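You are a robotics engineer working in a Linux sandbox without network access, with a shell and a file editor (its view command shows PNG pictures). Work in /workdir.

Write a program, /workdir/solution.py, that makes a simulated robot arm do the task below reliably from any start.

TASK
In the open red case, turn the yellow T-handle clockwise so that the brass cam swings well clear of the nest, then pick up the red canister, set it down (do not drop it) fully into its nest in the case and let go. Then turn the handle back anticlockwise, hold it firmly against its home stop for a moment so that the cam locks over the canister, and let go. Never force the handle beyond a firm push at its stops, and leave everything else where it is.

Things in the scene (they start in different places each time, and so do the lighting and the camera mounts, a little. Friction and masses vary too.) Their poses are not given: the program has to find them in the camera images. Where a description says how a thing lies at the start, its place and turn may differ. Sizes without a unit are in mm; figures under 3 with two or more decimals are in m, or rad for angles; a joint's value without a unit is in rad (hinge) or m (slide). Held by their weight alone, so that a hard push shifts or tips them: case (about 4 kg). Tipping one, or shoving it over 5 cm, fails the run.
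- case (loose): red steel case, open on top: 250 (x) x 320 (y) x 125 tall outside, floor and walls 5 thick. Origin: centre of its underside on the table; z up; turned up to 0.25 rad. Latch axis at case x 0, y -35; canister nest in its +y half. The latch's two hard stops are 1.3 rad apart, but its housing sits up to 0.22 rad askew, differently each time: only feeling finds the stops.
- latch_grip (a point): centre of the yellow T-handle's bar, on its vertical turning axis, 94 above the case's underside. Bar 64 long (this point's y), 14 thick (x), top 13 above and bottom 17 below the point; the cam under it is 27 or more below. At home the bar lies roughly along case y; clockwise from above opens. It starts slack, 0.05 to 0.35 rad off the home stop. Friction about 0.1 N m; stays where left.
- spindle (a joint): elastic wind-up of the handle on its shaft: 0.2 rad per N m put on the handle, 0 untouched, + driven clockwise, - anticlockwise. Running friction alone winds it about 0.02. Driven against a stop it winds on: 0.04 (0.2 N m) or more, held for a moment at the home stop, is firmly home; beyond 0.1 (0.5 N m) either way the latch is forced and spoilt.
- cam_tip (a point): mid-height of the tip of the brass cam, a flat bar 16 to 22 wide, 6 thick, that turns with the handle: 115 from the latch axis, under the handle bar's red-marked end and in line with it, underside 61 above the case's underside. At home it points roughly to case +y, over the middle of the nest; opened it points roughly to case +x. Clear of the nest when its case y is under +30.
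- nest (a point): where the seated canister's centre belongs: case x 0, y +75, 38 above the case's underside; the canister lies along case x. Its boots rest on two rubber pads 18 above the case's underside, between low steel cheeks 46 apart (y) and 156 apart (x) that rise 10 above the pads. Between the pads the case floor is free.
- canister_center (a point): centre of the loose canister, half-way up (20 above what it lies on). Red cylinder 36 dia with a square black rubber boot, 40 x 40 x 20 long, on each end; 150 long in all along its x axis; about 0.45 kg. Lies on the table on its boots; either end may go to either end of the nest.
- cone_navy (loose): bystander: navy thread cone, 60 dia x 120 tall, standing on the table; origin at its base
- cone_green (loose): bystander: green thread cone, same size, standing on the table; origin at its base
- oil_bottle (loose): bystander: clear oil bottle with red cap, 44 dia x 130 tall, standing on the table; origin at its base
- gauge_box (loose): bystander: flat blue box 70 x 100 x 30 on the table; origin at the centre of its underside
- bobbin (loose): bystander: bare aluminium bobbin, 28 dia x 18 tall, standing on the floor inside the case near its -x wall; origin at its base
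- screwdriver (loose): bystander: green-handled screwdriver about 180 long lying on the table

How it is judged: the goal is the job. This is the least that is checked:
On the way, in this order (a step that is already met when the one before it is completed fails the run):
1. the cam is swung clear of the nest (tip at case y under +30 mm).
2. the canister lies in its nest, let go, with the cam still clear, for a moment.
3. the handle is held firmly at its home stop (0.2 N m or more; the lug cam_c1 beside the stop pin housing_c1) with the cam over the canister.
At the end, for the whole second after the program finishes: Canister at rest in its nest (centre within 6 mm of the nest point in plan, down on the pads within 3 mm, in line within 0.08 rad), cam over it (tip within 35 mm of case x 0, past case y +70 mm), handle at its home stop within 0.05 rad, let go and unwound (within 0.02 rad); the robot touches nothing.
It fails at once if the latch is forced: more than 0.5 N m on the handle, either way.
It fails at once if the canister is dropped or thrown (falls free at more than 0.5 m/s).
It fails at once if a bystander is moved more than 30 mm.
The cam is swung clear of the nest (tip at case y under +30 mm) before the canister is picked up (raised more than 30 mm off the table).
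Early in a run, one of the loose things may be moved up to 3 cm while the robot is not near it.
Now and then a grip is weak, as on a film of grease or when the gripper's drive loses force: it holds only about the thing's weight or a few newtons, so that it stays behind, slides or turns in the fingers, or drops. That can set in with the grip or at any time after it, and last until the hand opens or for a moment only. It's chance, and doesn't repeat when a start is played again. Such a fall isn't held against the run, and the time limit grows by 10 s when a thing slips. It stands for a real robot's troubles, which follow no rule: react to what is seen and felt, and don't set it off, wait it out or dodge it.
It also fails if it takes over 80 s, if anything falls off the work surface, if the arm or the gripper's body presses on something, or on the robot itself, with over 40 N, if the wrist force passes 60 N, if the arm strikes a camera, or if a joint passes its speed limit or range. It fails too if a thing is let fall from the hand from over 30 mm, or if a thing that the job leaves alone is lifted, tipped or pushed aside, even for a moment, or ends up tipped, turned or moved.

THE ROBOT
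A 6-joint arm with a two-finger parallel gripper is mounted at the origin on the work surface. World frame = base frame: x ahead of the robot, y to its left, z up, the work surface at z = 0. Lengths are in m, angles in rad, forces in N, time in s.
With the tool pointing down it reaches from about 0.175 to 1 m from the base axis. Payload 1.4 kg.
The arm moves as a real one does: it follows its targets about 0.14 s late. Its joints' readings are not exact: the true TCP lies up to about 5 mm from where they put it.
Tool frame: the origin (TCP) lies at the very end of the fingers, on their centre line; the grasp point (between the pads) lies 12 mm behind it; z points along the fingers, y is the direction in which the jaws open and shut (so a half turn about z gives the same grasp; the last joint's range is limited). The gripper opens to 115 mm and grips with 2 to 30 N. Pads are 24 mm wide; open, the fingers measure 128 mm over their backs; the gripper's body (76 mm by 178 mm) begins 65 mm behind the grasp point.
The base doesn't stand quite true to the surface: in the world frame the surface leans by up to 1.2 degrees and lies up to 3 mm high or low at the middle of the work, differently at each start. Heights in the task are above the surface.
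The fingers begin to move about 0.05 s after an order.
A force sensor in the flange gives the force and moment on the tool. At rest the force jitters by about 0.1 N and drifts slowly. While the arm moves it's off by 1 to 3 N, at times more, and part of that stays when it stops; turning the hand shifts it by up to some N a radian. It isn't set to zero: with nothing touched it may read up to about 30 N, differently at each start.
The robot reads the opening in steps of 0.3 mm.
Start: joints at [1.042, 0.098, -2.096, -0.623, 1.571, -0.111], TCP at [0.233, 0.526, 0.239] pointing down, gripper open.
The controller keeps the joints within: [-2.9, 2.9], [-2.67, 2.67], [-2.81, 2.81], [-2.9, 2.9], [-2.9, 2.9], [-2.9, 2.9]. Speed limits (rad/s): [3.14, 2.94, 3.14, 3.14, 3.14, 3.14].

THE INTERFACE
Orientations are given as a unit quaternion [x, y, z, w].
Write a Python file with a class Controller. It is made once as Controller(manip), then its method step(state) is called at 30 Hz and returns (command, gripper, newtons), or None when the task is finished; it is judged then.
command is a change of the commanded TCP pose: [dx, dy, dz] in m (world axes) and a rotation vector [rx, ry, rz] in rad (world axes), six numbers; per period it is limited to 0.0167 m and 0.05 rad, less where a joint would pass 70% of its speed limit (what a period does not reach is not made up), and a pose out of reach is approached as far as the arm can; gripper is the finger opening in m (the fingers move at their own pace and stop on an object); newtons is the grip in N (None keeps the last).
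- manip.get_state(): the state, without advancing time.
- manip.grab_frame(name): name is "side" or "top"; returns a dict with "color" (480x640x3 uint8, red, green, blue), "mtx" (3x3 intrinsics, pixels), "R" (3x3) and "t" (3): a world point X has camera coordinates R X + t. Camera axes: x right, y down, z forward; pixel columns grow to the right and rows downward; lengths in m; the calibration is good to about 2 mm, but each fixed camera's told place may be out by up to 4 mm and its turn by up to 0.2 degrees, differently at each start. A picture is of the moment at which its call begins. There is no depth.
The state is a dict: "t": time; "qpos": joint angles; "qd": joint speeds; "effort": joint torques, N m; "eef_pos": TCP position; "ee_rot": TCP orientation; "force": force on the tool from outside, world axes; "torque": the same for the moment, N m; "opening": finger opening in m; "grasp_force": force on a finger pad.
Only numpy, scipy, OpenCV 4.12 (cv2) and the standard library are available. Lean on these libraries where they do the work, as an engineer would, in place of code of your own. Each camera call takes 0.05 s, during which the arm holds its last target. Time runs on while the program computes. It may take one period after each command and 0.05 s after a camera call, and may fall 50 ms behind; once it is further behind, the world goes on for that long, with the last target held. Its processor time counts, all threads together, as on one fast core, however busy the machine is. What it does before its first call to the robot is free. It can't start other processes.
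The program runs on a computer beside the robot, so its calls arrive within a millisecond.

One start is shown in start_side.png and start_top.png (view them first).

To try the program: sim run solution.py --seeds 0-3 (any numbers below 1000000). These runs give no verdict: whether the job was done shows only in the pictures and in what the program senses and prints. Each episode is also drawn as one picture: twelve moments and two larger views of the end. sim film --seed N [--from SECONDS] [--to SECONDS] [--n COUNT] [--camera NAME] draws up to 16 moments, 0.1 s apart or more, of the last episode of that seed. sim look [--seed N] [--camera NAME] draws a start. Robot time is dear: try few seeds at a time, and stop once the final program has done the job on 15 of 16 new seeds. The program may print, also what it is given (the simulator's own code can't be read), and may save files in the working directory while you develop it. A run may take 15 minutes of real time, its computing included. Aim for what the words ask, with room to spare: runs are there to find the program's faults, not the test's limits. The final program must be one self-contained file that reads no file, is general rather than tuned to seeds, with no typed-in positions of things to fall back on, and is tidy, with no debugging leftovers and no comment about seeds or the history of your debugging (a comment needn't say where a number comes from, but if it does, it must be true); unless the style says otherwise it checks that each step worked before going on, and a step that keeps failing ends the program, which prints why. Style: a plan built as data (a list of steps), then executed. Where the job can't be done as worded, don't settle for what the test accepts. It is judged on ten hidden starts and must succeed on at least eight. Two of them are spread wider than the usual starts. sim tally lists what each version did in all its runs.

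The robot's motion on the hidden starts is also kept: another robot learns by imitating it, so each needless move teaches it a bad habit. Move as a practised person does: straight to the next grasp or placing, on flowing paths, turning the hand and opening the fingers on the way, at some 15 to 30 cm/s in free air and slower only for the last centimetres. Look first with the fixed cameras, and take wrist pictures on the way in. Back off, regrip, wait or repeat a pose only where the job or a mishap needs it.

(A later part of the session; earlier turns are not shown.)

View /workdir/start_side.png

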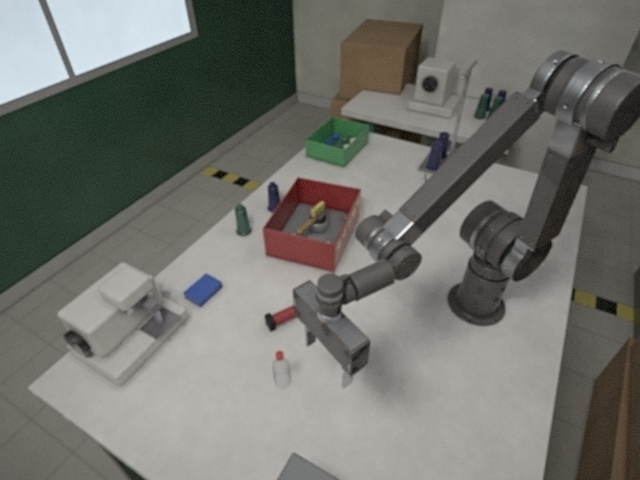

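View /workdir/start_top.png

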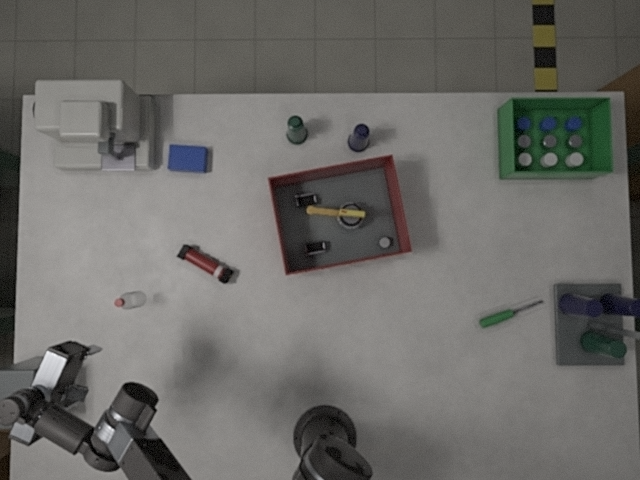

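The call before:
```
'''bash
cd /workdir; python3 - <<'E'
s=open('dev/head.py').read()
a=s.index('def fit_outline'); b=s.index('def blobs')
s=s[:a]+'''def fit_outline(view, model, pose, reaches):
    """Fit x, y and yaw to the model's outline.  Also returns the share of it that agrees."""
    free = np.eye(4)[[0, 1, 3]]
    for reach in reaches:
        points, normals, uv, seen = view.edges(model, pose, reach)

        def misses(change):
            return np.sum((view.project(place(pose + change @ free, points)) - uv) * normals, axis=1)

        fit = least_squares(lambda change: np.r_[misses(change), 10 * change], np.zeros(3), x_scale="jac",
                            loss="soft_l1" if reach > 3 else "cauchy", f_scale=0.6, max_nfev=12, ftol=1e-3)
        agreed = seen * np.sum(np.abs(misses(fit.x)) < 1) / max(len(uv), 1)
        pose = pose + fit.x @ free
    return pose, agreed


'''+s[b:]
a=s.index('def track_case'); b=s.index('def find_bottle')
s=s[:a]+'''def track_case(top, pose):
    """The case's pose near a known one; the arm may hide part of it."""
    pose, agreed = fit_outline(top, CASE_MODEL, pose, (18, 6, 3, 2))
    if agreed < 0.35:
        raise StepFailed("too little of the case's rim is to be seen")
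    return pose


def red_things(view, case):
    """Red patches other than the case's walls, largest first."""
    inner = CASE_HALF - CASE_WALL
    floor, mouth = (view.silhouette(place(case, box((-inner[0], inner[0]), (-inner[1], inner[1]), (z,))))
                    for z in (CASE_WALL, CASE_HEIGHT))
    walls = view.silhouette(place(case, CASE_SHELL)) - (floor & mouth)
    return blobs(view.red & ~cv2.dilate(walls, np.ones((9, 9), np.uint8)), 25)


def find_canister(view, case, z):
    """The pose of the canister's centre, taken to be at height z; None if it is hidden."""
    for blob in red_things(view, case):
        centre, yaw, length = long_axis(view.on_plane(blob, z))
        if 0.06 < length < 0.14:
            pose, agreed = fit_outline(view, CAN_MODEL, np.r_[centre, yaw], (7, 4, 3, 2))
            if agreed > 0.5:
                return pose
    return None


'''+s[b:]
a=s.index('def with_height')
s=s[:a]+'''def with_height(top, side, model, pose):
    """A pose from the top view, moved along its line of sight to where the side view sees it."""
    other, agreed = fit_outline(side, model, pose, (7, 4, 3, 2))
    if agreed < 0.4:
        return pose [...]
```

```text
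seed 0: ran (25.42 s)
  peaks (forces smoothed over 0.04 s; joint_speed as a share of its limit): {'wrist_N': 38.79, 'joint_speed': 0.35}
  printed:
    /workdir/data/run_1799213316_5359.pkl t=24.1
    {'case': [0.5509, -0.0962, -0.0057, -0.2413], 'can': [0.5516, 0.3982, 0.0227, -3.1247], 'bottle': [0.3991, 0.4888, 0.122], 'cam': 0.3786, 'open_stop': 1.3641, 'offset': [-0.0039, -0.0016, 0.003], 'axis': [0.5386, -0.1318], 'yaw': 0.0169, 'seen_held': [-0.0002, 0.0009, -0.0138], 'held': [-0.0002, 0.0, -0.0138], 'seat': [0.5655, -0.0234, 0.0216], 'touch': [0.0012, 0.0009, 0.0041], 'pressed': [0.0016, 0.0006, 0.0037], 'travel': 0.9602}
seed 0 drawn, picture: /workdir/pics/film_14_0.png
1 run
 0.00 survey      232.9  524.9  237.7 |   0.0   0.0   0.0 | 1.153    0    0    0 |   0.0   0.0   0.0 |  0.000  0.000  0.000 | 115.3 0.0
 0.12 reach_hand  232.9  524.9  237.7 |   0.9  -1.8  -0.1 | 1.153    0   -0    0 |   0.2   0.0  -0.0 | -0.005  0.000 -0.003 | 115.3 0.0
 0.18 reach_hand  232.9  524.9  237.7 |   3.4  -7.2  -0.4 | 1.153   -0    0   -0 |  -0.1   0.4   0.1 | -0.003  0.016 -0.002 | 111.5 0.0
 0.25 reach_hand  233.6  523.9  238.0 |   7.0 -15.3  -1.1 | 1.154   -0    0   -2 |  -0.5   0.5  -0.2 |  0.035  0.026  0.001 | 102.8 0.0
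 0.32 reach_hand  235.7  520.2  237.9 |  10.8 -24.3  -1.7 | 1.155   -1    0   -3 |  -0.8   1.1   0.5 |  0.062  0.045  0.003 | 92.7 0.0
 0.38 reach_hand  239.4  512.6  237.4 |  14.6 -32.7  -1.9 | 1.155   -1    0   -5 |  -1.2   1.3   0.5 |  0.074  0.027 -0.014 | 82.2 0.0
 0.45 reach_hand  244.7  500.9  236.6 |  17.2 -38.0  -2.0 | 1.155   -0    0   -6 |  -0.4   1.1   0.5 |  0.051  0.038  0.001 | 71.8 0.0
 0.52 reach_hand  251.4  486.1  235.9 |  18.4 -40.0  -2.1 | 1.153   -0   -0   -7 |  -0.3   1.0  -0.7 |  0.036  0.022 -0.002 | 61.0 0.0
 0.58 reach_hand  258.9  469.5  235.2 |  18.8 -40.3  -2.2 | 1.150   -0   -0   -8 |  -1.8   0.8  -0.8 |  0.025  0.030 -0.001 | 50.9 0.0
 0.65 reach_hand  266.7  452.6  234.6 |  18.9 -40.3  -2.5 | 1.147   -1    0   -8 |  -0.6   1.5   0.2 |  0.023  0.021 -0.008 | 47.2 0.0
 0.72 reach_hand  274.6  435.6  234.0 |  18.9 -40.2  -2.7 | 1.143   -1    0   -9 |  -0.9   0.3  -0.3 |  0.010 -0.001 -0.005 | 46.2 0.0
 0.78 reach_hand  282.6  418.8  233.3 |  18.9 -40.2  -2.9 | 1.140   -1    1  -10 |  -1.3   0.9   0.2 |  0.026  0.024 -0.002 | 46.2 0.0
 0.85 reach_hand  290.5  401.9  232.5 |  18.9 -40.3  -2.9 | 1.136   -1    1  -11 |  -0.0  -0.3   0.1 |  0.012  0.001 -0.004 | 46.2 0.0
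 0.92 reach_hand  298.4  385.0  231.7 |  18.9 -40.3  -2.9 | 1.131   -1    1  -12 |  -0.4   0.2  -1.0 |  0.012  0.013 -0.001 | 46.2 0.0
 0.98 reach_hand  306.3  368.2  230.8 |  19.0 -40.3  -2.9 | 1.126   -1    1  -12 |  -0.8   0.2  -0.8 |  0.031  0.005 -0.001 | 46.2 0.0
 1.05 reach_hand  314.1  351.3  230.0 |  19.0 -40.3  -2.9 | 1.121   -1    1  -13 |  -0.4   0.6  -0.1 |  0.018  0.009 -0.012 | 45.8 0.0
 1.12 reach_hand  322.0  334.5  229.2 |  19.0 -40.4  -3.0 | 1.116   -2    1  -13 |  -1.0   1.2  -0.2 |  0.023  0.017 -0.007 | 45.8 0.0
 1.18 reach_hand  330.0  317.7  228.4 |  19.0 -40.5  -3.1 | 1.110   -2    2  -14 |  -0.1   0.4  -0.1 |  0.028  0.015 -0.008 | 45.8 0.0
 1.25 reach_hand  337.9  300.9  227.7 |  19.0 -40.5  -3.2 | 1.104   -2    2  -14 |  -0.7   0.6   0.0 |  0.015  0.022 -0.003 | 45.8 0.0
 1.32 reach_hand  345.8  284.0  226.8 |  19.0 -40.6  -3.2 | 1.098   -2    3  -14 |  -1.3   0.8  -0.7 |  0.031  0.018  0.001 | 45.8 0.0
 1.38 reach_hand  353.7  267.2  226.0 |  19.0 -40.6  -3.2 | 1.092   -2    2  -14 |   0.1   1.8  -0.1 |  0.025  0.002 -0.002 | 45.8 0.0
 1.45 reach_hand  361.4  250.3  225.1 |  19.2 -40.6  -3.1 | 1.086   -2    2  -14 |  -0.5  -0.1  -0.2 |  0.011  0.015 -0.004 | 45.8 0.0
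 1.52 reach_hand  369.2  233.4  224.2 |  19.3 -40.6  -3.0 | 1.080   -1    2  -14 |  -0.2   1.4  -0.2 |  0.022  0.025 -0.001 | 45.8 0.0
 1.58 reach_hand  377.1  216.5  223.3 |  19.3 -40.6  -3.0 | 1.074   -1    2  -14 |  -0.2   1.4   0.2 |  0.027  0.013 -0.007 | 45.8 0.0
 1.65 reach_hand  385.0  199.7  222.5 |  19.4 -40.7  -3.1 | 1.068   -1    2  -13 |  -0.0   1.6   0.3 |  0.032 -0.004 -0.008 | 45.8 0.0
 1.72 reach_hand  392.8  182.9  221.9 |  19.4 -40.7  -3.3 | 1.062   -1    2  -13 |   0.2   1.9  -0.4 |  0.029  0.011  0.003 | 45.8 0.0
 1.78 reach_hand  400.8  166.1  221.5 |  19.4 -40.8  -3.8 | 1.056   -2    4  -12 |  -1.7   1.2  -0.0 |  0.036  0.006 -0.003 | 45.8 0.0
 1.85 reach_hand  408.2  149.1  220.4 |  19.8 -40.8  -3.5 | 1.050   -1    3  -11 |   0.2   0.7  -0.5 |  0.023  0.011  0.007 | 45.8 0.0
 1.92 reach_hand  415.8  132.3  219.3 |  20.2 -40.8  -3.2 | 1.045   -1    3  -10 |   0.3   0.8   0.2 |  0.037  0.027 -0.010 | 45.8 0.0
 1.98 reach_hand  423.6  115.4  218.4 |  20.3 -40.8  -3.2 | 1.040   -1    3   -9 |  -0.3   0.4  -0.3 |  0.017  0.011 -0.001 | 45.8 0.0
 2.05 reach_hand  431.5   98.6  217.6 |  20.2 -40.9  -3.3 | 1.035   -1    3   -8 |   0.6   0.7  -0.1 |  0.018  0.013 -0.003 | 45.8 0.0
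 2.12 reach_hand  439.5   81.8  216.8 |  20.2 -41.0  -3.3 | 1.031   -1    3   -7 |  -1.0   0.6   0.5 |  0.024  0.020  0.003 | 45.8 0.0
 2.18 reach_hand  447.3   64.9  216.0 |  20.3 -41.0  -3.3 | 1.028   -1    2   -6 |  -1.2   1.1  -0.3 |  0.035  0.013 -0.005 | 45.8 0.0
 2.25 reach_hand  455.2   48.1  215.2 |  20.3 -41.1  -3.3 | 1.025   -1    2   -4 |  -0.3   0.8   0.5 |  0.039  0.020  0.007 | 45.8 0.0
 2.37 reach_hand  468.6   19.6  213.7 |  14.8 -29.4  -2.7 | 1.018   -1    2    2 |  -0.4  -0.4  -0.6 | -0.077 -0.016 -0.007 | 45.8 0.0
 2.43 reach_hand  474.0    8.1  212.8 |  17.4 -34.9  -2.7 | 1.018   -1    1    2 |  -0.3   1.4  -0.6 |  0.058  0.021 -0.000 | 45.8 0.0
 2.50 reach_hand  479.5   -4.3  212.2 |  19.8 -39.3  -2.9 | 1.020   -1    1    0 |  -1.1   1.3  -0.4 |  0.068  0.034  0.004 | 45.8 0.0
 2.57 reach_hand  486.5  -19.4  211.8 |  20.7 -41.1  -3.3 | 1.020   -1    2   -1 |  -0.4   0.9   0.3 |  0.054  0.017 -0.006 | 45.8 0.0
 2.63 reach_hand  494.5  -35.9  211.3 |  20.6 -41.5  -4.2 | 1.019   -1    2   -0 |  -0.4   0.8  -0.1 |  0.030  0.002 -0.001 | 45.8 0.0
 2.70 reach_hand  502.6  -52.7  210.5 |  20.2 -41.0  -7.8 | 1.019   -1    2    0 |  -0.5   1.6  -0.9 |  0.027  0.019 -0.003 | 45.8 0.0
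 2.77 reach_hand  510.7  -69.7  209.3 |  18.9 -38.8 -15.3 | 1.018   -1    3    0 |   0.3   2.1  -0.8 |  0.037  0.017 -0.006 | 45.8 0.0
 2.83 reach_hand  519.0  -86.3  206.7 |  15.8 -33.0 -25.5 | 1.017    0    5    1 |  -0.1   1.3   0.4 |  0.029  0.008 -0.005 | 45.8 0.0
 2.90 reach_hand  526.9 -101.8  200.9 |  11.3 -24.7 -36.3 | 1.016    1    8    2 |   0.3  -0.2   1.1 |  0.005  0.002 -0.001 | 45.8 0.0
 2.97 reach_hand  533.2 -114.4  190.5 |   6.4 -15.1 -43.3 | 1.015    2   10    3 |   0.2   0.6   1.5 | -0.008 -0.007 -0.003 | 45.8 0.0
 3.03 reach_hand  537.4 -123.4  175.6 |   2.4  -6.7 -42.4 | 1.014    2    9    3 |   0.6  -0.5   1.8 | -0.023 -0.019  0.006 | 45.8 0.0
 3.10 reach_hand  539.2 -128.3  158.1 |   0.6  -1.8 -34.8 | 1.014    1    6    4 |   0.7   0.8   0.6 | -0.018 -0.012 -0.001 | 45.8 0.0
 3.17 reach_hand  539.1 -129.9  141.3 |   0.7  -0.2 -23.2 | 1.014   -1    1    3 |  -0.5   0.1  -1.3 |  0.016 -0.002 -0.002 | 45.8 0.0
 3.23 reach_hand  538.0 -129.9  128.1 |   1.9  -0.2 -18.6 | 1.015   -3   -4    3 |   0.1  -0.2  -1.5 |  0.026  0.013  0.003 | 45.8 0.0
 3.30 reach_hand  537.7 -129.8  119.8 |   2.2  -0.3 -21.5 | 1.016   -3   -4    2 |  -0.5   0.2  -1.0 |  0.028  0.037  0.001 | 45.8 0.0
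 3.37 reach_hand  538.9 -130.2  113.8 |   0.9   0.1 -23.4 | 1.016   -1    1    2 |  -0.7  -0.5   0.3 |  0.020  0.028  0.006 | 45.8 0.0
 3.43 reach_hand  540.0 -130.6  106.1 |  -0.1   0.5 -19.4 | 1.016    0    5    2 |  -0.5   0.3   0.6 |  0.036  0.026 -0.001 | 45.8 0.0
 3.50 reach_hand  539.5 -130.5   96.9 |   0.3   0.4 -10.9 | 1.016   -1    3    2 |   0.1   0.7  -0.8 |  0.041  0.020  0.003 | 45.8 0.0
 3.57 reach_hand  538.5 -130.1   89.6 |   1.3  -0.0  -3.6 | 1.016   -2   -2    2 |  -0.4  -0.4  -0.8 |  0.024  0.034  0.004 | 45.8 0.0
 3.63 grip_handl  538.3 -130.0   86.4 |   1.6  -0.1  -0.4 | 1.016   -3   -3    2 |  -0.2  -0.5  -0.5 | -0.015 -0.016 -0.004 | 45.8 0.0
 3.70 grip_handl  538.7 -130.1   86.3 |   1.2  -0.0  -0.3 | 1.016   -2   -2    2 |  -0.1  -0.2   0.7 | -0.005 -0.004  0.004 | 42.5 0.0
 3.77 grip_handl  539.2 -130.0   86.9 |   0.6  -0.1  -0.9 | 1.016   -2    0    2 |  -0.1  -0.2   0.5 | -0.005 -0.008 -0.002 | 33.7 0.0
 3.83 grip_handl  539.7 -129.9   87.4 |   0.1  -0.1  -1.4 | 1.017   -1    2    1 |  -0.2  -0.4   0.6 | -0.012 -0.000 -0.003 | 23.6 0.0
 3.90 grip_handl  539.3 -129.2   87.1 |   0.2  -0.6  -1.1 | 1.017   -3    0    0 | -13.6   5.7  13.5 |  1.186  2.704 -0.085 | 14.8 8.0
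 3.97 grip_handl  540.0 -129.4   87.6 |  -0.5  -0.5  -1.6 | 1.018   -2    2    0 |   3.3  -1.8  -9.2 | -0.220 -0.606 -0.036 | 13.8 20.0
 4.03 swing_open  540.0 -129.4   87.6 |  -0.3  -0.6  -1.6 | 1.018   -2    2   -4 |   3.3  -1.5  -8.2 | -0.215 -0.707 -0.023 | 13.8 20.0
 4.10 swing_open  540.0 -129.4   87.6 |  -0.3  -0.6  -1.6 | 1.017   -2    2  -26 |   3.2  -1.5  -6.6 | -0.166 -0.652 -0.024 | 13.8 20.0
 4.17 swing_open  540.1 -129.5   87.5 |  -0.3  -0.6  -1.5 | 1.011   -1    2  -60 |   2.6  -1.2  -4.2 | -0.118 -0.537  0.005 | 13.8 20.0
 4.23 swing_open  540.2 -129.5   87.5 |  -0.3  -0.6  -1.5 | 0.993   -1    2  -99 |   2.3  -1.6  -3.0 | -0.132 -0.327  0.094 | 13.8 20.0
 4.30 swing_open  540.4 -129.6   87.5 |  -0.4  -0.5  -1.5 | 0.959   -1    2 -137 |   2.7  -1.7  -3.6 | -0.237 -0.445  0.111 | 13.8 20.0
 4.37 swing_open  540.5 -129.7   87.6 |  -0.5  -0.5  -1.6 | 0.908   -0    3 -160 |   3.6  -2.4  -5.9 | -0.420 -0.760  0.135 | 13.8 20.0
 4.43 swing_open  540.6 -129.9   87.6 |  -0.5  -0.4  -1.6 | 0.845    0    3 -170 |   4.0  -2.4  -6.0 | -0.491 -0.802  0.134 | 13.8 20.0
 4.50 swing_open  540.8 -130.0   87.6 |  -0.5  -0.3  -1.6 | 0.776    1    3 -175 |   4.4  -3.2  -6.1 | -0.599 -0.789  0.133 | 13.8 20.0
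 4.57 swing_open  540.8 -130.1   87.5 |  -0.5  -0.3  -1.5 | 0.704    1    2 -176 |   4.1  -3.0  -5.8 | -0.622 -0.677  0.133 | 13.8 20.0
 4.63 swing_open  540.9 -130.2   87.6 |  -0.4  -0.2  -1.6 | 0.631    1    2 -177 |   3.6  -2.9  -5.5 | -0.674 -0.603  0.128 | 13.8 20.0
 4.70 swing_open  540.9 -130.4   87.6 |  -0.4  -0.2  -1.6 | 0.558    2    2 -177 |   3.0  -3.7  -4.8 | -0.743 -0.553  0.138 | 13.8 20.0
 4.77 swing_open  541.0 -130.5   87.5 |  -0.4  -0.2  -1.5 | 0.485    2    2 -177 |   2.2  -4.3  -4.9 | -0.807 -0.454  0.138 | 13.8 20.0
 4.83 swing_open  541.0 -130.6   87.5 |  -0.4  -0.1  -1.5 | 0.412    3    2 -167 |   2.5  -3.9  -4.8 | -0.874 -0.376  0.127 | 13.8 20.0
 4.90 swing_open  541.1 -130.7   87.6 |  -0.4  -0.1  -1.6 | 0.340    3    2 -143 |   2.3  -4.1  -4.2 | -0.926 -0.274  0.133 | 13.8 20.0
 4.97 swing_open  541.1 -130.8   87.5 |  -0.3  -0.1  -1.5 | 0.277    3    2 -115 |   1.7  -4.1  -3.6 | -0.962 -0.187  0.137 | 13.8 20.0
 5.03 swing_open  541.1 -130.9   87.5 |  -0.3  -0.1  -1.5 | 0.225    4    2  -89 |   1.6  -4.3  -3.7 | -1.000 -0.127  0.136 | 13.8 20.0
 5.10 swing_open  541.1 -131.0   87.5 |  -0.3  -0.2  -1.5 | 0.184    4    2  -68 |   0.4  -4.1  -3.8 | -1.017 -0.025  0.124 | 13.8 20.0
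 5.17 swing_open  541.2 -131.1   87.5 |  -0.3  -0.2  -1.5 | 0.153    4    2  -54 |   0.3  -5.1  -3.3 | -1.011  0.013  0.114 | 13.8 20.0
 5.23 swing_open  541.2 -131.2   87.5 |  -0.3  -0.2  -1.5 | 0.129    4    2  -46 |   1.1  -4.4  -3.1 | -1.012 -0.003  0.110 | 13.8 20.0
 5.30 swing_open  541.2 -131.3   87.5 |  -0.3  -0.2  -1.5 | 0.109    4    2  -43 |   1.3  -3.9  -3.6 | -1.011  0.000  0.112 | 13.8 20.0
 5.37 swing_open  541.2 -131.5   87.5 |  -0.3  -0.1  -1.5 | 0.091    4    2  -42 |   0.9  -3.8  -3.0 | -0.983  0.029  0.121 | 13.8 20.0
 5.43 swing_open  541.2 -131.6   87.5 |  -0.3  -0.1  -1.5 | 0.074    4    2  -41 |   0.7  -3.9  -3.2 | -0.984  0.061  0.121 | 13.8 20.0
 5.50 swing_open  541.2 -131.7   87.5 |  -0.3  -0.1  -1.5 | 0.057    4    2  -41 |   0.3  -4.0  -3.2 | -0.975  0.094  0.116 | 13.8 20.0
 5.57 swing_open  541.2 -131.7   87.5 |  -0.3  -0.1  -1.5 | 0.040    4    2  -41 |   0.3  -4.0  -2.7 | -0.964  0.118  0.126 | 13.8 20.0
 5.63 swing_open  541.3 -131.9   87.5 |  -0.3  -0.1  -1.5 | 0.023    4    2  -41 |   0.0  -3.4  -2.8 | -0.951  0.130  0.122 | 13.8 20.0
 5.70 swing_open  541.3 -131.9   87.5 |  -0.3  -0.1  -1.5 | 0.007    4    2  -41 |   0.3  -3.7  -2.8 | -0.960  0.147  0.127 | 13.8 20.0
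 5.77 swing_open  541.3 -132.0   87.5 |  -0.3  -0.1  -1.5 | -0.010    4    2  -41 |   0.5  -3.6  -2.8 | -0.939  0.170  0.112 | 13.8 20.0
 5.83 swing_open  541.2 -132.1   87.5 |  -0.3  -0.1  -1.5 | -0.027    5    2  -41 |   0.4  -3.4  -2.9 | -0.942  0.184  0.112 | 13.8 20.0
 5.90 swing_open  541.3 -132.2   87.5 |  -0.3  -0.1  -1.5 | -0.043    5    2  -41 |   0.2  -3.9  -2.2 | -0.936  0.215  0.122 | 13.8 20.0
 5.97 swing_open  541.3 -132.3   87.5 |  -0.3  -0.1  -1.5 | -0.060    5    2  -41 |   0.4  -3.7  -1.9 | -0.942  0.230  0.120 | 13.8 20.0
 6.03 swing_open  541.2 -132.4   87.5 |  -0.2  -0.1  -1.5 | -0.076    5    2  -41 |   0.0  -3.1  -2.3 | -0.926  0.286  0.188 | 13.8 20.0
 6.10 swing_open  541.3 -132.5   87.5 |  -0.3  -0.1  -1.5 | -0.093    5    2   29 |   0.2  -2.7  -2.4 | -0.941  0.264  0.251 | 13.8 20.0
 6.17 leave_hand  541.3 -132.6   87.5 |  -0.3  -0.0  -1.5 | -0.095    5    2   58 |  -0.3  -2.7  -2.1 | -0.819  0.282  0.233 | 13.8 20.0
 6.33 leave_hand  541.8 -131.9   87.7 |  -0.8  -0.7  -1.7 | -0.046    1    4    9 |   0.1   2.6   0.4 |  0.080 -0.017  0.004 | 26.3 0.0
 6.40 leave_hand  541.8 -131.8   87.7 |  -0.8  -0.8  -1.7 | -0.041    1    4    3 |   0.1   2.6   0.4 |  0.079 -0.013 -0.002 | 36.4 0.0
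 6.47 reach_cani  541.8 -131.8   87.6 |  -0.8  -0.8   0.4 | -0.038    1    3    1 |  -0.1   2.7   0.7 |  0.084 -0.006  0.003 | 43.5 0.0
 6.53 reach_cani  541.7 -131.8   87.5 |  -0.7  -0.8   6.5 | -0.037    1    3    0 |   0.1   2.5   0.9 |  0.078 -0.014 -0.002 | 48.9 0.0
 6.60 reach_cani  541.0 -131.5   87.6 |  -0.0  -1.1  16.4 | -0.037   -0   -0   -0 |   0.2   2.3   0.2 |  0.079 -0.017  0.012 | 58.0 0.0
 6.67 reach_cani  540.0 -131.1   90.3 |   1.0  -1.5  27.7 | -0.037   -2   -5   -0 |   0.8   2.5  -0.8 |  0.074 -0.023  0.004 | 62.7 0.0
 6.73 reach_cani  539.6 -131.0   97.9 |   1.4  -1.5  37.9 | -0.037   -3   -6   -0 |   0.2   2.0  -0.6 |  0.052 -0.017 -0.011 | 63.7 0.0
 6.80 reach_cani  539.6 -131.0  110.2 |   1.4   1.1  44.0 | -0.037   -2   -7   -0 |  -0.1   2.3  -0.9 |  0.073 -0.007  0.006 | 64.0 0.0
 6.87 reach_cani  540.0 -131.0  126.6 |   1.2   7.9  44.8 | -0.037   -1   -5    0 |   0.2   2.4   0.4 |  0.048  0.001  0.006 | 64.0 0.0
 6.93 reach_cani  540.7 -129.8  145.6 |   0.6  17.7  39.0 | -0.038    2   -2    2 |   0.2   1.9   0.6 |  0.010 -0.025  0.004 | 64.0 0.0
 7.00 reach_cani  541.7 -125.3  164.7 |  -0.3  28.2  28.8 | -0.039    5    2    4 |   0.2   1.8   0.7 |  0.010 -0.011  0.000 | 64.0 0.0
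 7.07 reach_cani  542.8 -116.5  181.3 |  -1.1  37.5  17.0 | -0.039    7    7    6 |  -0.1   1.3   1.3 | -0.010 -0.008  0.004 | 64.0 0.0
 7.13 reach_cani  543.5 -103.4  193.3 |  -1.6  43.1   6.0 | -0.039    9   10    6 |  -0.3   1.7   1.8 |  0.001 -0.006  0.002 | 64.0 0.0
 7.20 reach_cani  544.0  -87.0  200.6 |  -1.9  45.3  -1.2 | -0.037   10   12    6 |  -0.1   1.9   1.3 |  0.037 -0.005  0.005 | 64.0 0.0
< truncated lines 114-257 >
...return_to_  538.8 -130.9  113.6 |  -0.2  -0.9 -21.9 | -0.093    0    1    1 |   0.6   0.4  -0.1 |  0.040 -0.014 -0.002 | 51.9 0.0
16.87 return_to_  540.0 -131.4  107.6 |  -1.4  -0.4 -22.0 | -0.092    2    6    0 |   0.8  -0.1   0.4 |  0.032 -0.032  0.008 | 51.9 0.0
16.93 return_to_  540.1 -131.4   98.7 |  -1.5  -0.4 -15.3 | -0.092    2    6    0 |   1.0  -0.5  -0.6 |  0.021 -0.018 -0.007 | 51.9 0.0
17.00 return_to_  539.0 -131.0   89.6 |  -0.3  -0.8  -6.3 | -0.092    0    1   -0 |   0.4  -0.1  -0.9 |  0.031 -0.027 -0.005 | 51.9 0.0
17.07 return_to_  537.8 -130.6   83.8 |   0.8  -1.2  -0.4 | -0.092   -2   -3   -0 |   0.5  -0.2  -1.2 |  0.050 -0.019  0.005 | 51.9 0.0
17.13 grip_handl  537.8 -130.6   82.3 |   0.8  -1.2   1.0 | -0.092   -2   -3   -0 |   0.0   0.2   0.2 | -0.010  0.005  0.007 | 51.9 0.0
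17.20 grip_handl  538.4 -130.8   83.1 |   0.2  -1.0   0.2 | -0.092   -1   -1   -0 |   0.0  -0.0  -0.1 |  0.003  0.002  0.000 | 48.5 0.0
17.27 grip_handl  538.8 -131.0   84.1 |  -0.2  -0.9  -0.7 | -0.092    0    1   -0 |  -0.1   0.1  -0.3 | -0.010  0.010 -0.005 | 39.8 0.0
17.33 grip_handl  539.0 -131.0   84.6 |  -0.4  -0.8  -1.3 | -0.092    1    2   -0 |  -0.1   0.1  -0.4 | -0.010  0.016  0.004 | 29.7 0.0
17.40 grip_handl  539.1 -131.1   84.8 |  -0.5  -0.7  -1.5 | -0.092    1    3   -0 |  -0.3  -0.1  -0.1 | -0.005  0.007  0.002 | 19.2 0.0
17.47 grip_handl  538.9 -132.2   84.9 |  -0.3   0.2  -1.6 | -0.092    5    2   -0 |  -0.3  -7.2  -3.2 | -1.126  0.003  0.123 | 14.2 19.7
17.53 grip_handl  538.9 -132.2   84.9 |  -0.3   0.0  -1.6 | -0.092    5    2   -0 |  -0.4  -6.4  -3.5 | -1.048  0.005  0.124 | 14.2 19.7
17.60 lock        538.9 -132.2   84.9 |  -0.3  -0.1  -1.6 | -0.092    4    2   13 |  -0.5  -6.1  -3.5 | -0.977 -0.002  0.124 | 14.2 19.7
17.67 lock        538.9 -132.3   84.9 |  -0.3  -0.2  -1.6 | -0.090    4    2   42 |  -0.6  -5.6  -3.1 | -0.896  0.002  0.115 | 14.2 19.6
17.73 lock        538.9 -132.3   84.9 |  -0.3  -0.3  -1.6 | -0.078    4    2   79 |  -1.3  -4.2  -2.8 | -0.725  0.151  0.085 | 14.2 19.8
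17.80 lock        538.8 -132.2   84.9 |  -0.4  -0.4  -1.5 | -0.052    3    3  120 |  -2.8  -3.0  -0.5 | -0.455  0.548 -0.007 | 13.8 20.0
17.87 lock        538.9 -132.1   84.9 |  -0.5  -0.6  -1.5 | -0.009    2    3  151 |  -3.2  -2.3   0.4 | -0.238  0.666 -0.095 | 13.8 20.0
17.93 lock        538.9 -132.0   84.8 |  -0.6  -0.8  -1.5 | 0.049    2    3  166 |  -3.8  -1.1   2.0 | -0.030  0.748 -0.103 | 13.8 20.0
18.00 lock        538.9 -131.8   84.8 |  -0.7  -0.9  -1.5 | 0.115    1    3  172 |  -4.8   0.0   2.4 |  0.177  0.894 -0.124 | 13.8 20.0
18.07 lock        538.9 -131.6   84.8 |  -0.8  -1.1  -1.4 | 0.186    0    3  175 |  -5.4   1.1   4.0 |  0.391  1.059 -0.115 | 13.8 20.0
18.13 lock        538.9 -131.5   84.8 |  -1.0  -1.2  -1.4 | 0.259   -1    3  143 |  -6.2   1.2   5.6 |  0.583  1.167 -0.119 | 13.8 20.0
18.20 lock        538.8 -131.3   84.7 |  -1.1  -1.4  -1.4 | 0.329   -1    3   83 |  -6.2   1.0   5.2 |  0.717  1.205 -0.099 | 13.8 20.1
18.27 lock        538.7 -131.2   84.8 |  -1.1  -1.5  -1.4 | 0.373   -1    3   47 |  -4.6   1.6   4.8 |  0.739  1.008 -0.091 | 13.8 20.1
18.33 lock        538.7 -131.1   84.8 |  -1.1  -1.5  -1.4 | 0.398   -2    3   32 |  -3.3   1.0   4.4 |  0.684  0.809 -0.090 | 13.8 20.0
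18.40 lock        538.6 -131.1   84.8 |  -1.1  -1.6  -1.5 | 0.414   -2    3   26 |  -2.6   1.4   3.9 |  0.709  0.661 -0.090 | 13.8 20.0
18.47 lock        538.6 -131.0   84.8 |  -1.1  -1.5  -1.5 | 0.426   -2    3   23 |  -2.3   1.5   4.3 |  0.766  0.607 -0.091 | 13.8 20.0
18.53 lock        538.5 -131.0   84.8 |  -1.2  -1.5  -1.4 | 0.436   -2    3   22 |  -2.4   2.1   5.4 |  0.872  0.598 -0.093 | 13.8 20.0
18.60 lock        538.5 -131.0   84.8 |  -1.2  -1.4  -1.4 | 0.446   -2    3   22 |  -2.4   3.1   5.5 |  1.050  0.521 -0.097 | 13.8 20.1
18.67 lock        538.5 -131.0   84.8 |  -1.2  -1.4  -1.4 | 0.455   -2    4   22 |  -2.3   3.2   5.3 |  1.067  0.515 -0.088 | 13.8 20.1
18.73 lock        538.5 -131.0   84.8 |  -1.3  -1.3  -1.4 | 0.465   -2    4   22 |  -2.1   3.5   5.9 |  1.090  0.523 -0.099 | 13.8 20.1
18.80 lock        538.5 -131.0   84.8 |  -1.3  -1.2  -1.4 | 0.474   -2    4   22 |  -1.8   3.5   5.3 |  1.093  0.471 -0.095 | 13.8 20.1
18.87 lock        538.4 -130.9   84.8 |  -1.3  -1.2  -1.4 | 0.484   -2    4   22 |  -1.0   3.1   4.8 |  1.051  0.362 -0.095 | 13.8 20.1
18.93 lock        538.4 -130.9   84.8 |  -1.3  -1.1  -1.4 | 0.493   -2    4   22 |  -0.4   2.9   4.3 |  1.053  0.287 -0.108 | 13.8 20.0
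19.00 lock        538.4 -130.9   84.8 |  -1.3  -1.1  -1.4 | 0.502   -2    4   22 |  -0.6   2.5   4.8 |  1.086  0.230 -0.095 | 13.8 20.0
19.07 lock        538.3 -130.9   84.8 |  -1.2  -1.0  -1.4 | 0.511   -2    4   22 |  -0.3   3.1   5.1 |  1.124  0.196 -0.088 | 13.8 20.0
19.13 lock        538.3 -130.9   84.8 |  -1.2  -1.0  -1.4 | 0.521   -2    4   22 |  -0.1   3.6   5.6 |  1.196  0.210 -0.094 | 13.8 20.1
19.20 lock        538.3 -130.8   84.8 |  -1.2  -0.9  -1.4 | 0.530   -2    4   22 |  -0.5   4.0   5.9 |  1.257  0.242 -0.094 | 13.8 20.1
19.27 lock        538.3 -130.8   84.8 |  -1.2  -0.8  -1.4 | 0.539   -2    4   23 |  -0.3   4.2   5.1 |  1.276  0.178 -0.089 | 13.8 20.1
19.33 lock        538.2 -130.8   84.8 |  -1.2  -0.7  -1.4 | 0.549   -2    4   23 |  -0.3   3.9   4.5 |  1.283  0.144 -0.084 | 13.8 20.1
19.40 lock        538.2 -130.8   84.8 |  -1.2  -0.6  -1.4 | 0.558   -2    4   23 |  -0.1   3.6   4.6 |  1.297  0.132 -0.089 | 13.8 20.1
19.47 lock        538.2 -130.8   84.8 |  -1.1  -0.6  -1.4 | 0.568   -2    4   23 |   0.0   4.1   5.1 |  1.305  0.114 -0.094 | 13.8 20.1
19.53 lock        538.2 -130.7   84.8 |  -1.1  -0.5  -1.4 | 0.577   -3    4   23 |   0.5   4.3   5.1 |  1.317  0.107 -0.093 | 13.8 20.1
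19.60 lock        538.2 -130.7   84.8 |  -1.1  -0.4  -1.4 | 0.586   -3    4   23 |   0.8   4.5   5.1 |  1.331  0.101 -0.097 | 13.8 20.1
19.67 lock        538.2 -130.7   84.8 |  -1.1  -0.3  -1.4 | 0.596   -3    4   23 |   0.1   4.2   5.1 |  1.244  0.142 -0.096 | 13.8 20.0
19.73 lock        538.1 -130.6   84.8 |  -1.0  -0.3  -1.4 | 0.605   -2    4   24 |   0.1   3.4   5.6 |  1.157  0.185 -0.087 | 13.8 20.0
19.80 lock        538.1 -130.6   84.8 |  -1.0  -0.2  -1.4 | 0.615   -2    4   24 |  -0.0   3.4   5.3 |  1.120  0.218 -0.089 | 13.8 20.0
19.87 lock        538.1 -130.6   84.8 |  -1.0  -0.2  -1.4 | 0.624   -2    4   24 |  -0.3   2.5   5.1 |  1.088  0.231 -0.092 | 13.8 20.0
19.93 lock        538.1 -130.5   84.8 |  -1.0  -0.2  -1.4 | 0.634   -2    4   24 |  -0.3   3.0   5.1 |  1.073  0.236 -0.092 | 13.8 20.0
20.00 lock        538.1 -130.5   84.8 |  -1.0  -0.1  -1.4 | 0.643   -2    4   24 |  -0.1   2.8   5.3 |  1.055  0.253 -0.099 | 13.8 20.0
20.07 lock        538.1 -130.5   84.8 |  -1.0  -0.1  -1.4 | 0.653   -2    4   24 |   0.1   2.6   5.1 |  1.036  0.247 -0.100 | 13.8 20.0
20.13 lock        538.1 -130.4   84.8 |  -1.0  -0.1  -1.4 | 0.662   -2    4   24 |  -0.2   2.5   5.4 |  1.005  0.265 -0.093 | 13.8 20.0
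20.20 lock        538.0 -130.4   84.8 |  -1.0  -0.0  -1.4 | 0.671   -2    4   24 |  -0.1   2.1   5.4 |  0.986  0.282 -0.096 | 13.8 20.0
20.27 lock        538.0 -130.4   84.8 |  -1.0  -0.0  -1.4 | 0.681   -2    4   24 |  -0.2   2.0   5.1 |  0.967  0.283 -0.088 | 13.8 20.0
20.33 lock        538.0 -130.3   84.8 |  -1.0  -0.0  -1.4 | 0.690   -2    4   24 |  -0.2   2.0   5.4 |  0.958  0.307 -0.088 | 13.8 20.0
20.40 lock        538.0 -130.3   84.8 |  -1.0   0.0  -1.4 | 0.700   -2    4   24 |  -0.5   1.7   5.5 |  0.930  0.325 -0.087 | 13.8 20.0
20.47 lock        538.0 -130.3   84.8 |  -0.9   0.0  -1.4 | 0.709   -2    4   24 |  -0.2   1.6   5.3 |  0.928  0.325 -0.096 | 13.8 20.0
20.53 lock        538.0 -130.2   84.8 |  -0.9   0.0  -1.4 | 0.719   -2    4   24 |  -0.0   1.8   5.4 |  0.923  0.340 -0.093 | 13.8 20.0
20.60 lock        538.0 -130.2   84.8 |  -0.9   0.1  -1.4 | 0.728   -2    4   24 |  -0.0   1.8   5.5 |  0.913  0.357 -0.104 | 13.8 20.0
20.67 lock        537.9 -130.2   84.8 |  -0.9   0.1  -1.4 | 0.738   -2    4   23 |  -0.3   1.9   5.2 |  0.910  0.372 -0.106 | 13.8 20.0
20.73 lock        537.9 -130.2   84.8 |  -0.9   0.1  -1.4 | 0.747   -2    4   23 |  -0.7   2.1   5.6 |  0.899  0.399 -0.102 | 13.8 20.0
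20.80 lock        537.9 -130.1   84.8 |  -0.9   0.1  -1.4 | 0.756   -2    3   23 |  -0.7   1.6   5.8 |  0.894  0.406 -0.100 | 13.8 20.0
20.87 lock        537.9 -130.1   84.8 |  -0.9   0.1  -1.4 | 0.765   -2    3   24 |  -0.8   1.6   5.6 |  0.886  0.415 -0.090 | 13.8 20.0
20.93 lock        537.9 -130.1   84.8 |  -0.9   0.1  -1.4 | 0.775   -2    3   24 |  -0.9   1.4   5.1 |  0.875  0.425 -0.093 | 13.8 20.0
21.00 lock        537.8 -130.1   84.8 |  -0.9   0.2  -1.4 | 0.784   -2    3   24 |  -1.0   1.4   5.8 |  0.877  0.406 -0.090 | 13.8 20.0
21.07 lock        537.8 -130.0   84.8 |  -0.9   0.2  -1.4 | 0.794   -2    3   24 |  -0.7   1.3   5.7 |  0.862  0.424 -0.097 | 13.8 20.0
21.13 lock        537.8 -130.0   84.8 |  -0.9   0.2  -1.4 | 0.803   -2    3   24 |  -0.6   1.5   5.5 |  0.849  0.418 -0.102 | 13.8 20.0
21.20 lock        537.8 -130.0   84.8 |  -0.9   0.2  -1.4 | 0.813   -1    3   24 |  -0.7   1.4   6.0 |  0.844  0.428 -0.090 | 13.8 20.0
21.27 lock        537.7 -130.0   84.8 |  -0.9   0.2  -1.4 | 0.822   -1    3   24 |  -0.4   1.5   5.9 |  0.846  0.431 -0.099 | 13.8 20.0
21.33 lock        537.7 -130.0   84.8 |  -0.8   0.2  -1.4 | 0.831   -1    3   24 |  -0.4   1.4   5.8 |  0.849  0.446 -0.090 | 13.8 20.0
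21.40 lock        537.7 -129.9   84.8 |  -0.9   0.2  -1.4 | 0.841   -1    3   24 |  -0.5   1.6   5.9 |  0.835  0.447 -0.096 | 13.8 20.0
21.47 lock        537.7 -129.9   84.8 |  -0.9   0.2  -1.4 | 0.850   -1    3   24 |  -0.9   1.2   5.5 |  0.826  0.459 -0.088 | 13.8 20.0
21.53 lock        537.6 -129.9   84.7 |  -0.8   0.3  -1.4 | 0.860   -1    3   24 |  -1.0   1.5   5.7 |  0.814  0.473 -0.093 | 13.8 20.0
21.60 lock        537.6 -129.9   84.8 |  -0.8   0.3  -1.4 | 0.869   -1    3   24 |  -0.3   1.0   5.7 |  0.803  0.471 -0.104 | 13.8 20.0
21.67 lock        537.6 -129.8   84.7 |  -0.8   0.3  -1.4 | 0.878   -1    3   24 |  -0.5   1.3   5.3 |  0.797  0.468 -0.105 | 13.8 20.0
21.73 lock        537.6 -129.8   84.8 |  -0.8   0.3  -1.4 | 0.888   -1    3   24 |  -0.6   1.2   5.5 |  0.791  0.479 -0.104 | 13.8 20.0
21.80 lock        537.6 -129.8   84.8 |  -0.8   0.3  -1.4 | 0.897   -1    3   24 |  -0.5   1.2   5.9 |  0.809  0.492 -0.101 | 13.8 20.0
21.87 lock        537.6 -129.8   84.8 |  -0.8   0.3  -1.4 | 0.906   -1    3   24 |  -0.6   0.9   6.5 |  0.801  0.522 -0.091 | 13.8 20.0
21.93 lock        537.5 -129.7   84.8 |  -0.8   0.3  -1.4 | 0.915   -1    3   24 |  -0.8   0.9   6.6 |  0.790  0.527 -0.089 | 13.8 20.0
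22.00 lock        537.5 -129.7   84.8 |  -0.8   0.3  -1.4 | 0.925   -1    3   24 |  -1.2   1.1   6.3 |  0.791  0.540 -0.101 | 13.8 20.0
22.07 lock        537.5 -129.7   84.8 |  -0.8   0.3  -1.4 | 0.934   -1    3   24 |  -0.6   0.8   6.5 |  0.775  0.540 -0.089 | 13.8 20.0
22.13 lock        537.5 -129.7   84.8 |  -0.8   0.3  -1.4 | 0.944   -1    3    7 |  -0.9   0.7   6.0 |  0.784  0.545 -0.094 | 13.8 20.0
22.20 lock        537.4 -129.7   84.8 |  -0.8   0.3  -1.4 | 0.951   -1    3  -26 |  -0.7   0.8   5.9 |  0.772  0.536 -0.092 | 13.8 20.0
22.27 lock        537.4 -129.7   84.8 |  -0.8   0.3  -1.4 | 0.946   -1    3  -21 |  -0.4   0.7   5.8 |  0.726  0.446 -0.053 | 13.8 20.0
22.33 withdraw    537.4 -129.7   84.8 |  -0.8   0.3  -1.4 | 0.935   -1    3  -10 |   0.4   0.6   5.3 |  0.678  0.359 -0.003 | 13.8 20.0
22.40 withdraw    537.3 -130.1   84.8 |  -0.7   0.7  -1.4 | 0.929    1    2   -4 |   1.9  -2.2   0.2 | -0.173 -0.071 -0.003 | 14.5 0.2
22.47 withdraw    537.1 -130.1   84.7 |  -0.5   0.7  -1.3 | 0.926    1    2   -1 |   1.9  -1.2  -0.2 | -0.030 -0.069  0.003 | 21.6 0.0
22.53 withdraw    537.0 -129.9   84.5 |  -0.4   0.5  -1.2 | 0.925    0    2    0 |   2.1  -1.3  -0.1 | -0.052 -0.066 -0.004 | 31.0 0.0
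22.60 withdraw    537.0 -129.6   84.5 |  -0.4   0.3  -0.4 | 0.925   -0    2    0 |   1.8  -1.3  -0.1 | -0.061 -0.064 -0.002 | 41.1 0.0
22.67 withdraw    537.1 -129.4   84.5 |  -0.4   0.0   3.4 | 0.925   -0    2    0 |   1.7  -1.8  -0.2 | -0.046 -0.060 -0.007 | 44.8 0.0
22.73 withdraw    536.8 -129.1   84.5 |  -0.1  -0.3  11.4 | 0.925   -1    1    0 |   1.8  -1.3  -0.3 | -0.062 -0.061  0.002 | 45.8 0.0
22.80 withdraw    535.9 -128.7   86.0 |   0.7  -0.7  21.9 | 0.925   -3   -3    0 |   2.1  -1.0  -1.2 | -0.042 -0.070 -0.009 | 45.8 0.0
22.87 withdraw    534.9 -128.2   91.1 |   1.7  -1.2  32.8 | 0.925   -4   -6    0 |   2.6  -0.4  -1.6 | -0.043 -0.066 -0.002 | 45.8 0.0
22.93 withdraw    534.5 -128.0  100.9 |   1.5  -1.4  41.6 | 0.925   -4   -8    0 |   1.1  -0.1  -1.3 | -0.052 -0.063 -0.003 | 45.8 0.0
23.00 withdraw    534.5 -128.0  115.2 |  -2.4  -1.4  45.5 | 0.925   -4   -8    0 |   0.8  -1.5  -1.2 | -0.064 -0.058  0.002 | 45.8 0.0
23.07 withdraw    534.7 -128.1  133.2 | -10.6  -1.3  44.2 | 0.925   -3   -5    0 |   1.3  -1.4   0.3 | -0.069 -0.094 -0.003 | 45.8 0.0
23.13 withdraw    533.2 -128.0  152.7 | -21.8  -1.3  38.1 | 0.926   -2   -1   -1 |   2.9  -0.8  -0.2 | -0.040 -0.132 -0.010 | 45.8 0.0
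23.20 withdraw    528.2 -128.3  171.5 | -33.1  -1.0  28.3 | 0.927   -1    3   -2 |   1.7  -0.9   0.3 | -0.041 -0.115 -0.002 | 45.8 0.0
23.27 withdraw    518.7 -128.7  187.6 | -41.4  -0.7  17.2 | 0.927    1    7   -2 |   2.3  -1.7   0.3 | -0.059 -0.123 -0.001 | 45.8 0.0
23.33 withdraw    504.4 -128.8  199.3 | -45.7  -0.6   7.9 | 0.927    2    8   -3 |   2.6  -1.0   0.8 | -0.054 -0.114 -0.005 | 45.8 0.0
23.40 withdraw    487.0 -128.7  206.1 | -46.9  -0.7   2.8 | 0.927    2    8   -2 |   2.5  -1.2   0.7 | -0.052 -0.098 -0.011 | 45.8 0.0
23.47 withdraw    468.1 -128.4  209.3 | -46.6  -0.9   1.5 | 0.927    1    7   -2 |   2.0  -2.3  -0.0 | -0.048 -0.073 -0.009 | 45.8 0.0
23.53 withdraw    448.8 -128.2  210.6 | -45.8  -1.2   2.1 | 0.927    0    4   -2 |   2.4  -0.3  -1.0 | -0.046 -0.071 -0.012 | 45.8 0.0
23.60 withdraw    429.7 -128.0  211.7 | -45.3  -1.4   2.9 | 0.927   -1    2   -2 |   2.9  -1.2  -0.2 | -0.053 -0.070 -0.010 | 45.8 0.0
23.67 withdraw    410.9 -128.0  213.1 | -43.9  -1.4   3.2 | 0.927   -1    1   -2 |   0.5  -0.9  -0.6 | -0.046 -0.078 -0.005 | 45.8 0.0
23.73 withdraw    392.4 -128.0  214.9 | -38.9  -1.4   2.8 | 0.927   -1    0   -2 |   2.0  -1.5   0.0 | -0.056 -0.077 -0.003 | 45.8 0.0
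23.80 withdraw    374.8 -128.0  216.8 | -30.9  -1.4   1.8 | 0.926   -1    1   -2 |   2.4  -0.9  -0.5 | -0.051 -0.041 -0.008 | 45.8 0.0
23.87 withdraw    360.0 -127.9  218.7 | -21.6  -1.5   0.5 | 0.926   -0    3   -1 |   1.2  -1.1   0.0 | -0.054 -0.022  0.003 | 45.8 0.0
23.93 withdraw    348.9 -127.9  220.5 | -12.3  -1.4  -1.1 | 0.925    1    5   -0 |   2.1  -1.3  -0.5 | -0.026 -0.021 -0.011 | 45.8 0.0
24.00 withdraw    341.9 -128.1  221.8 |  -5.3  -1.3  -2.5 | 0.925    3    7    0 |   1.1  -1.6  -0.1 | -0.049 -0.023 -0.005 | 45.8 0.0
24.07 withdraw    338.7 -128.3  222.5 |  -2.1  -1.1  -3.2 | 0.925    3    8    0 |   1.4  -1.0  -0.5 | -0.046 -0.046 -0.004 | 45.8 0.0
```

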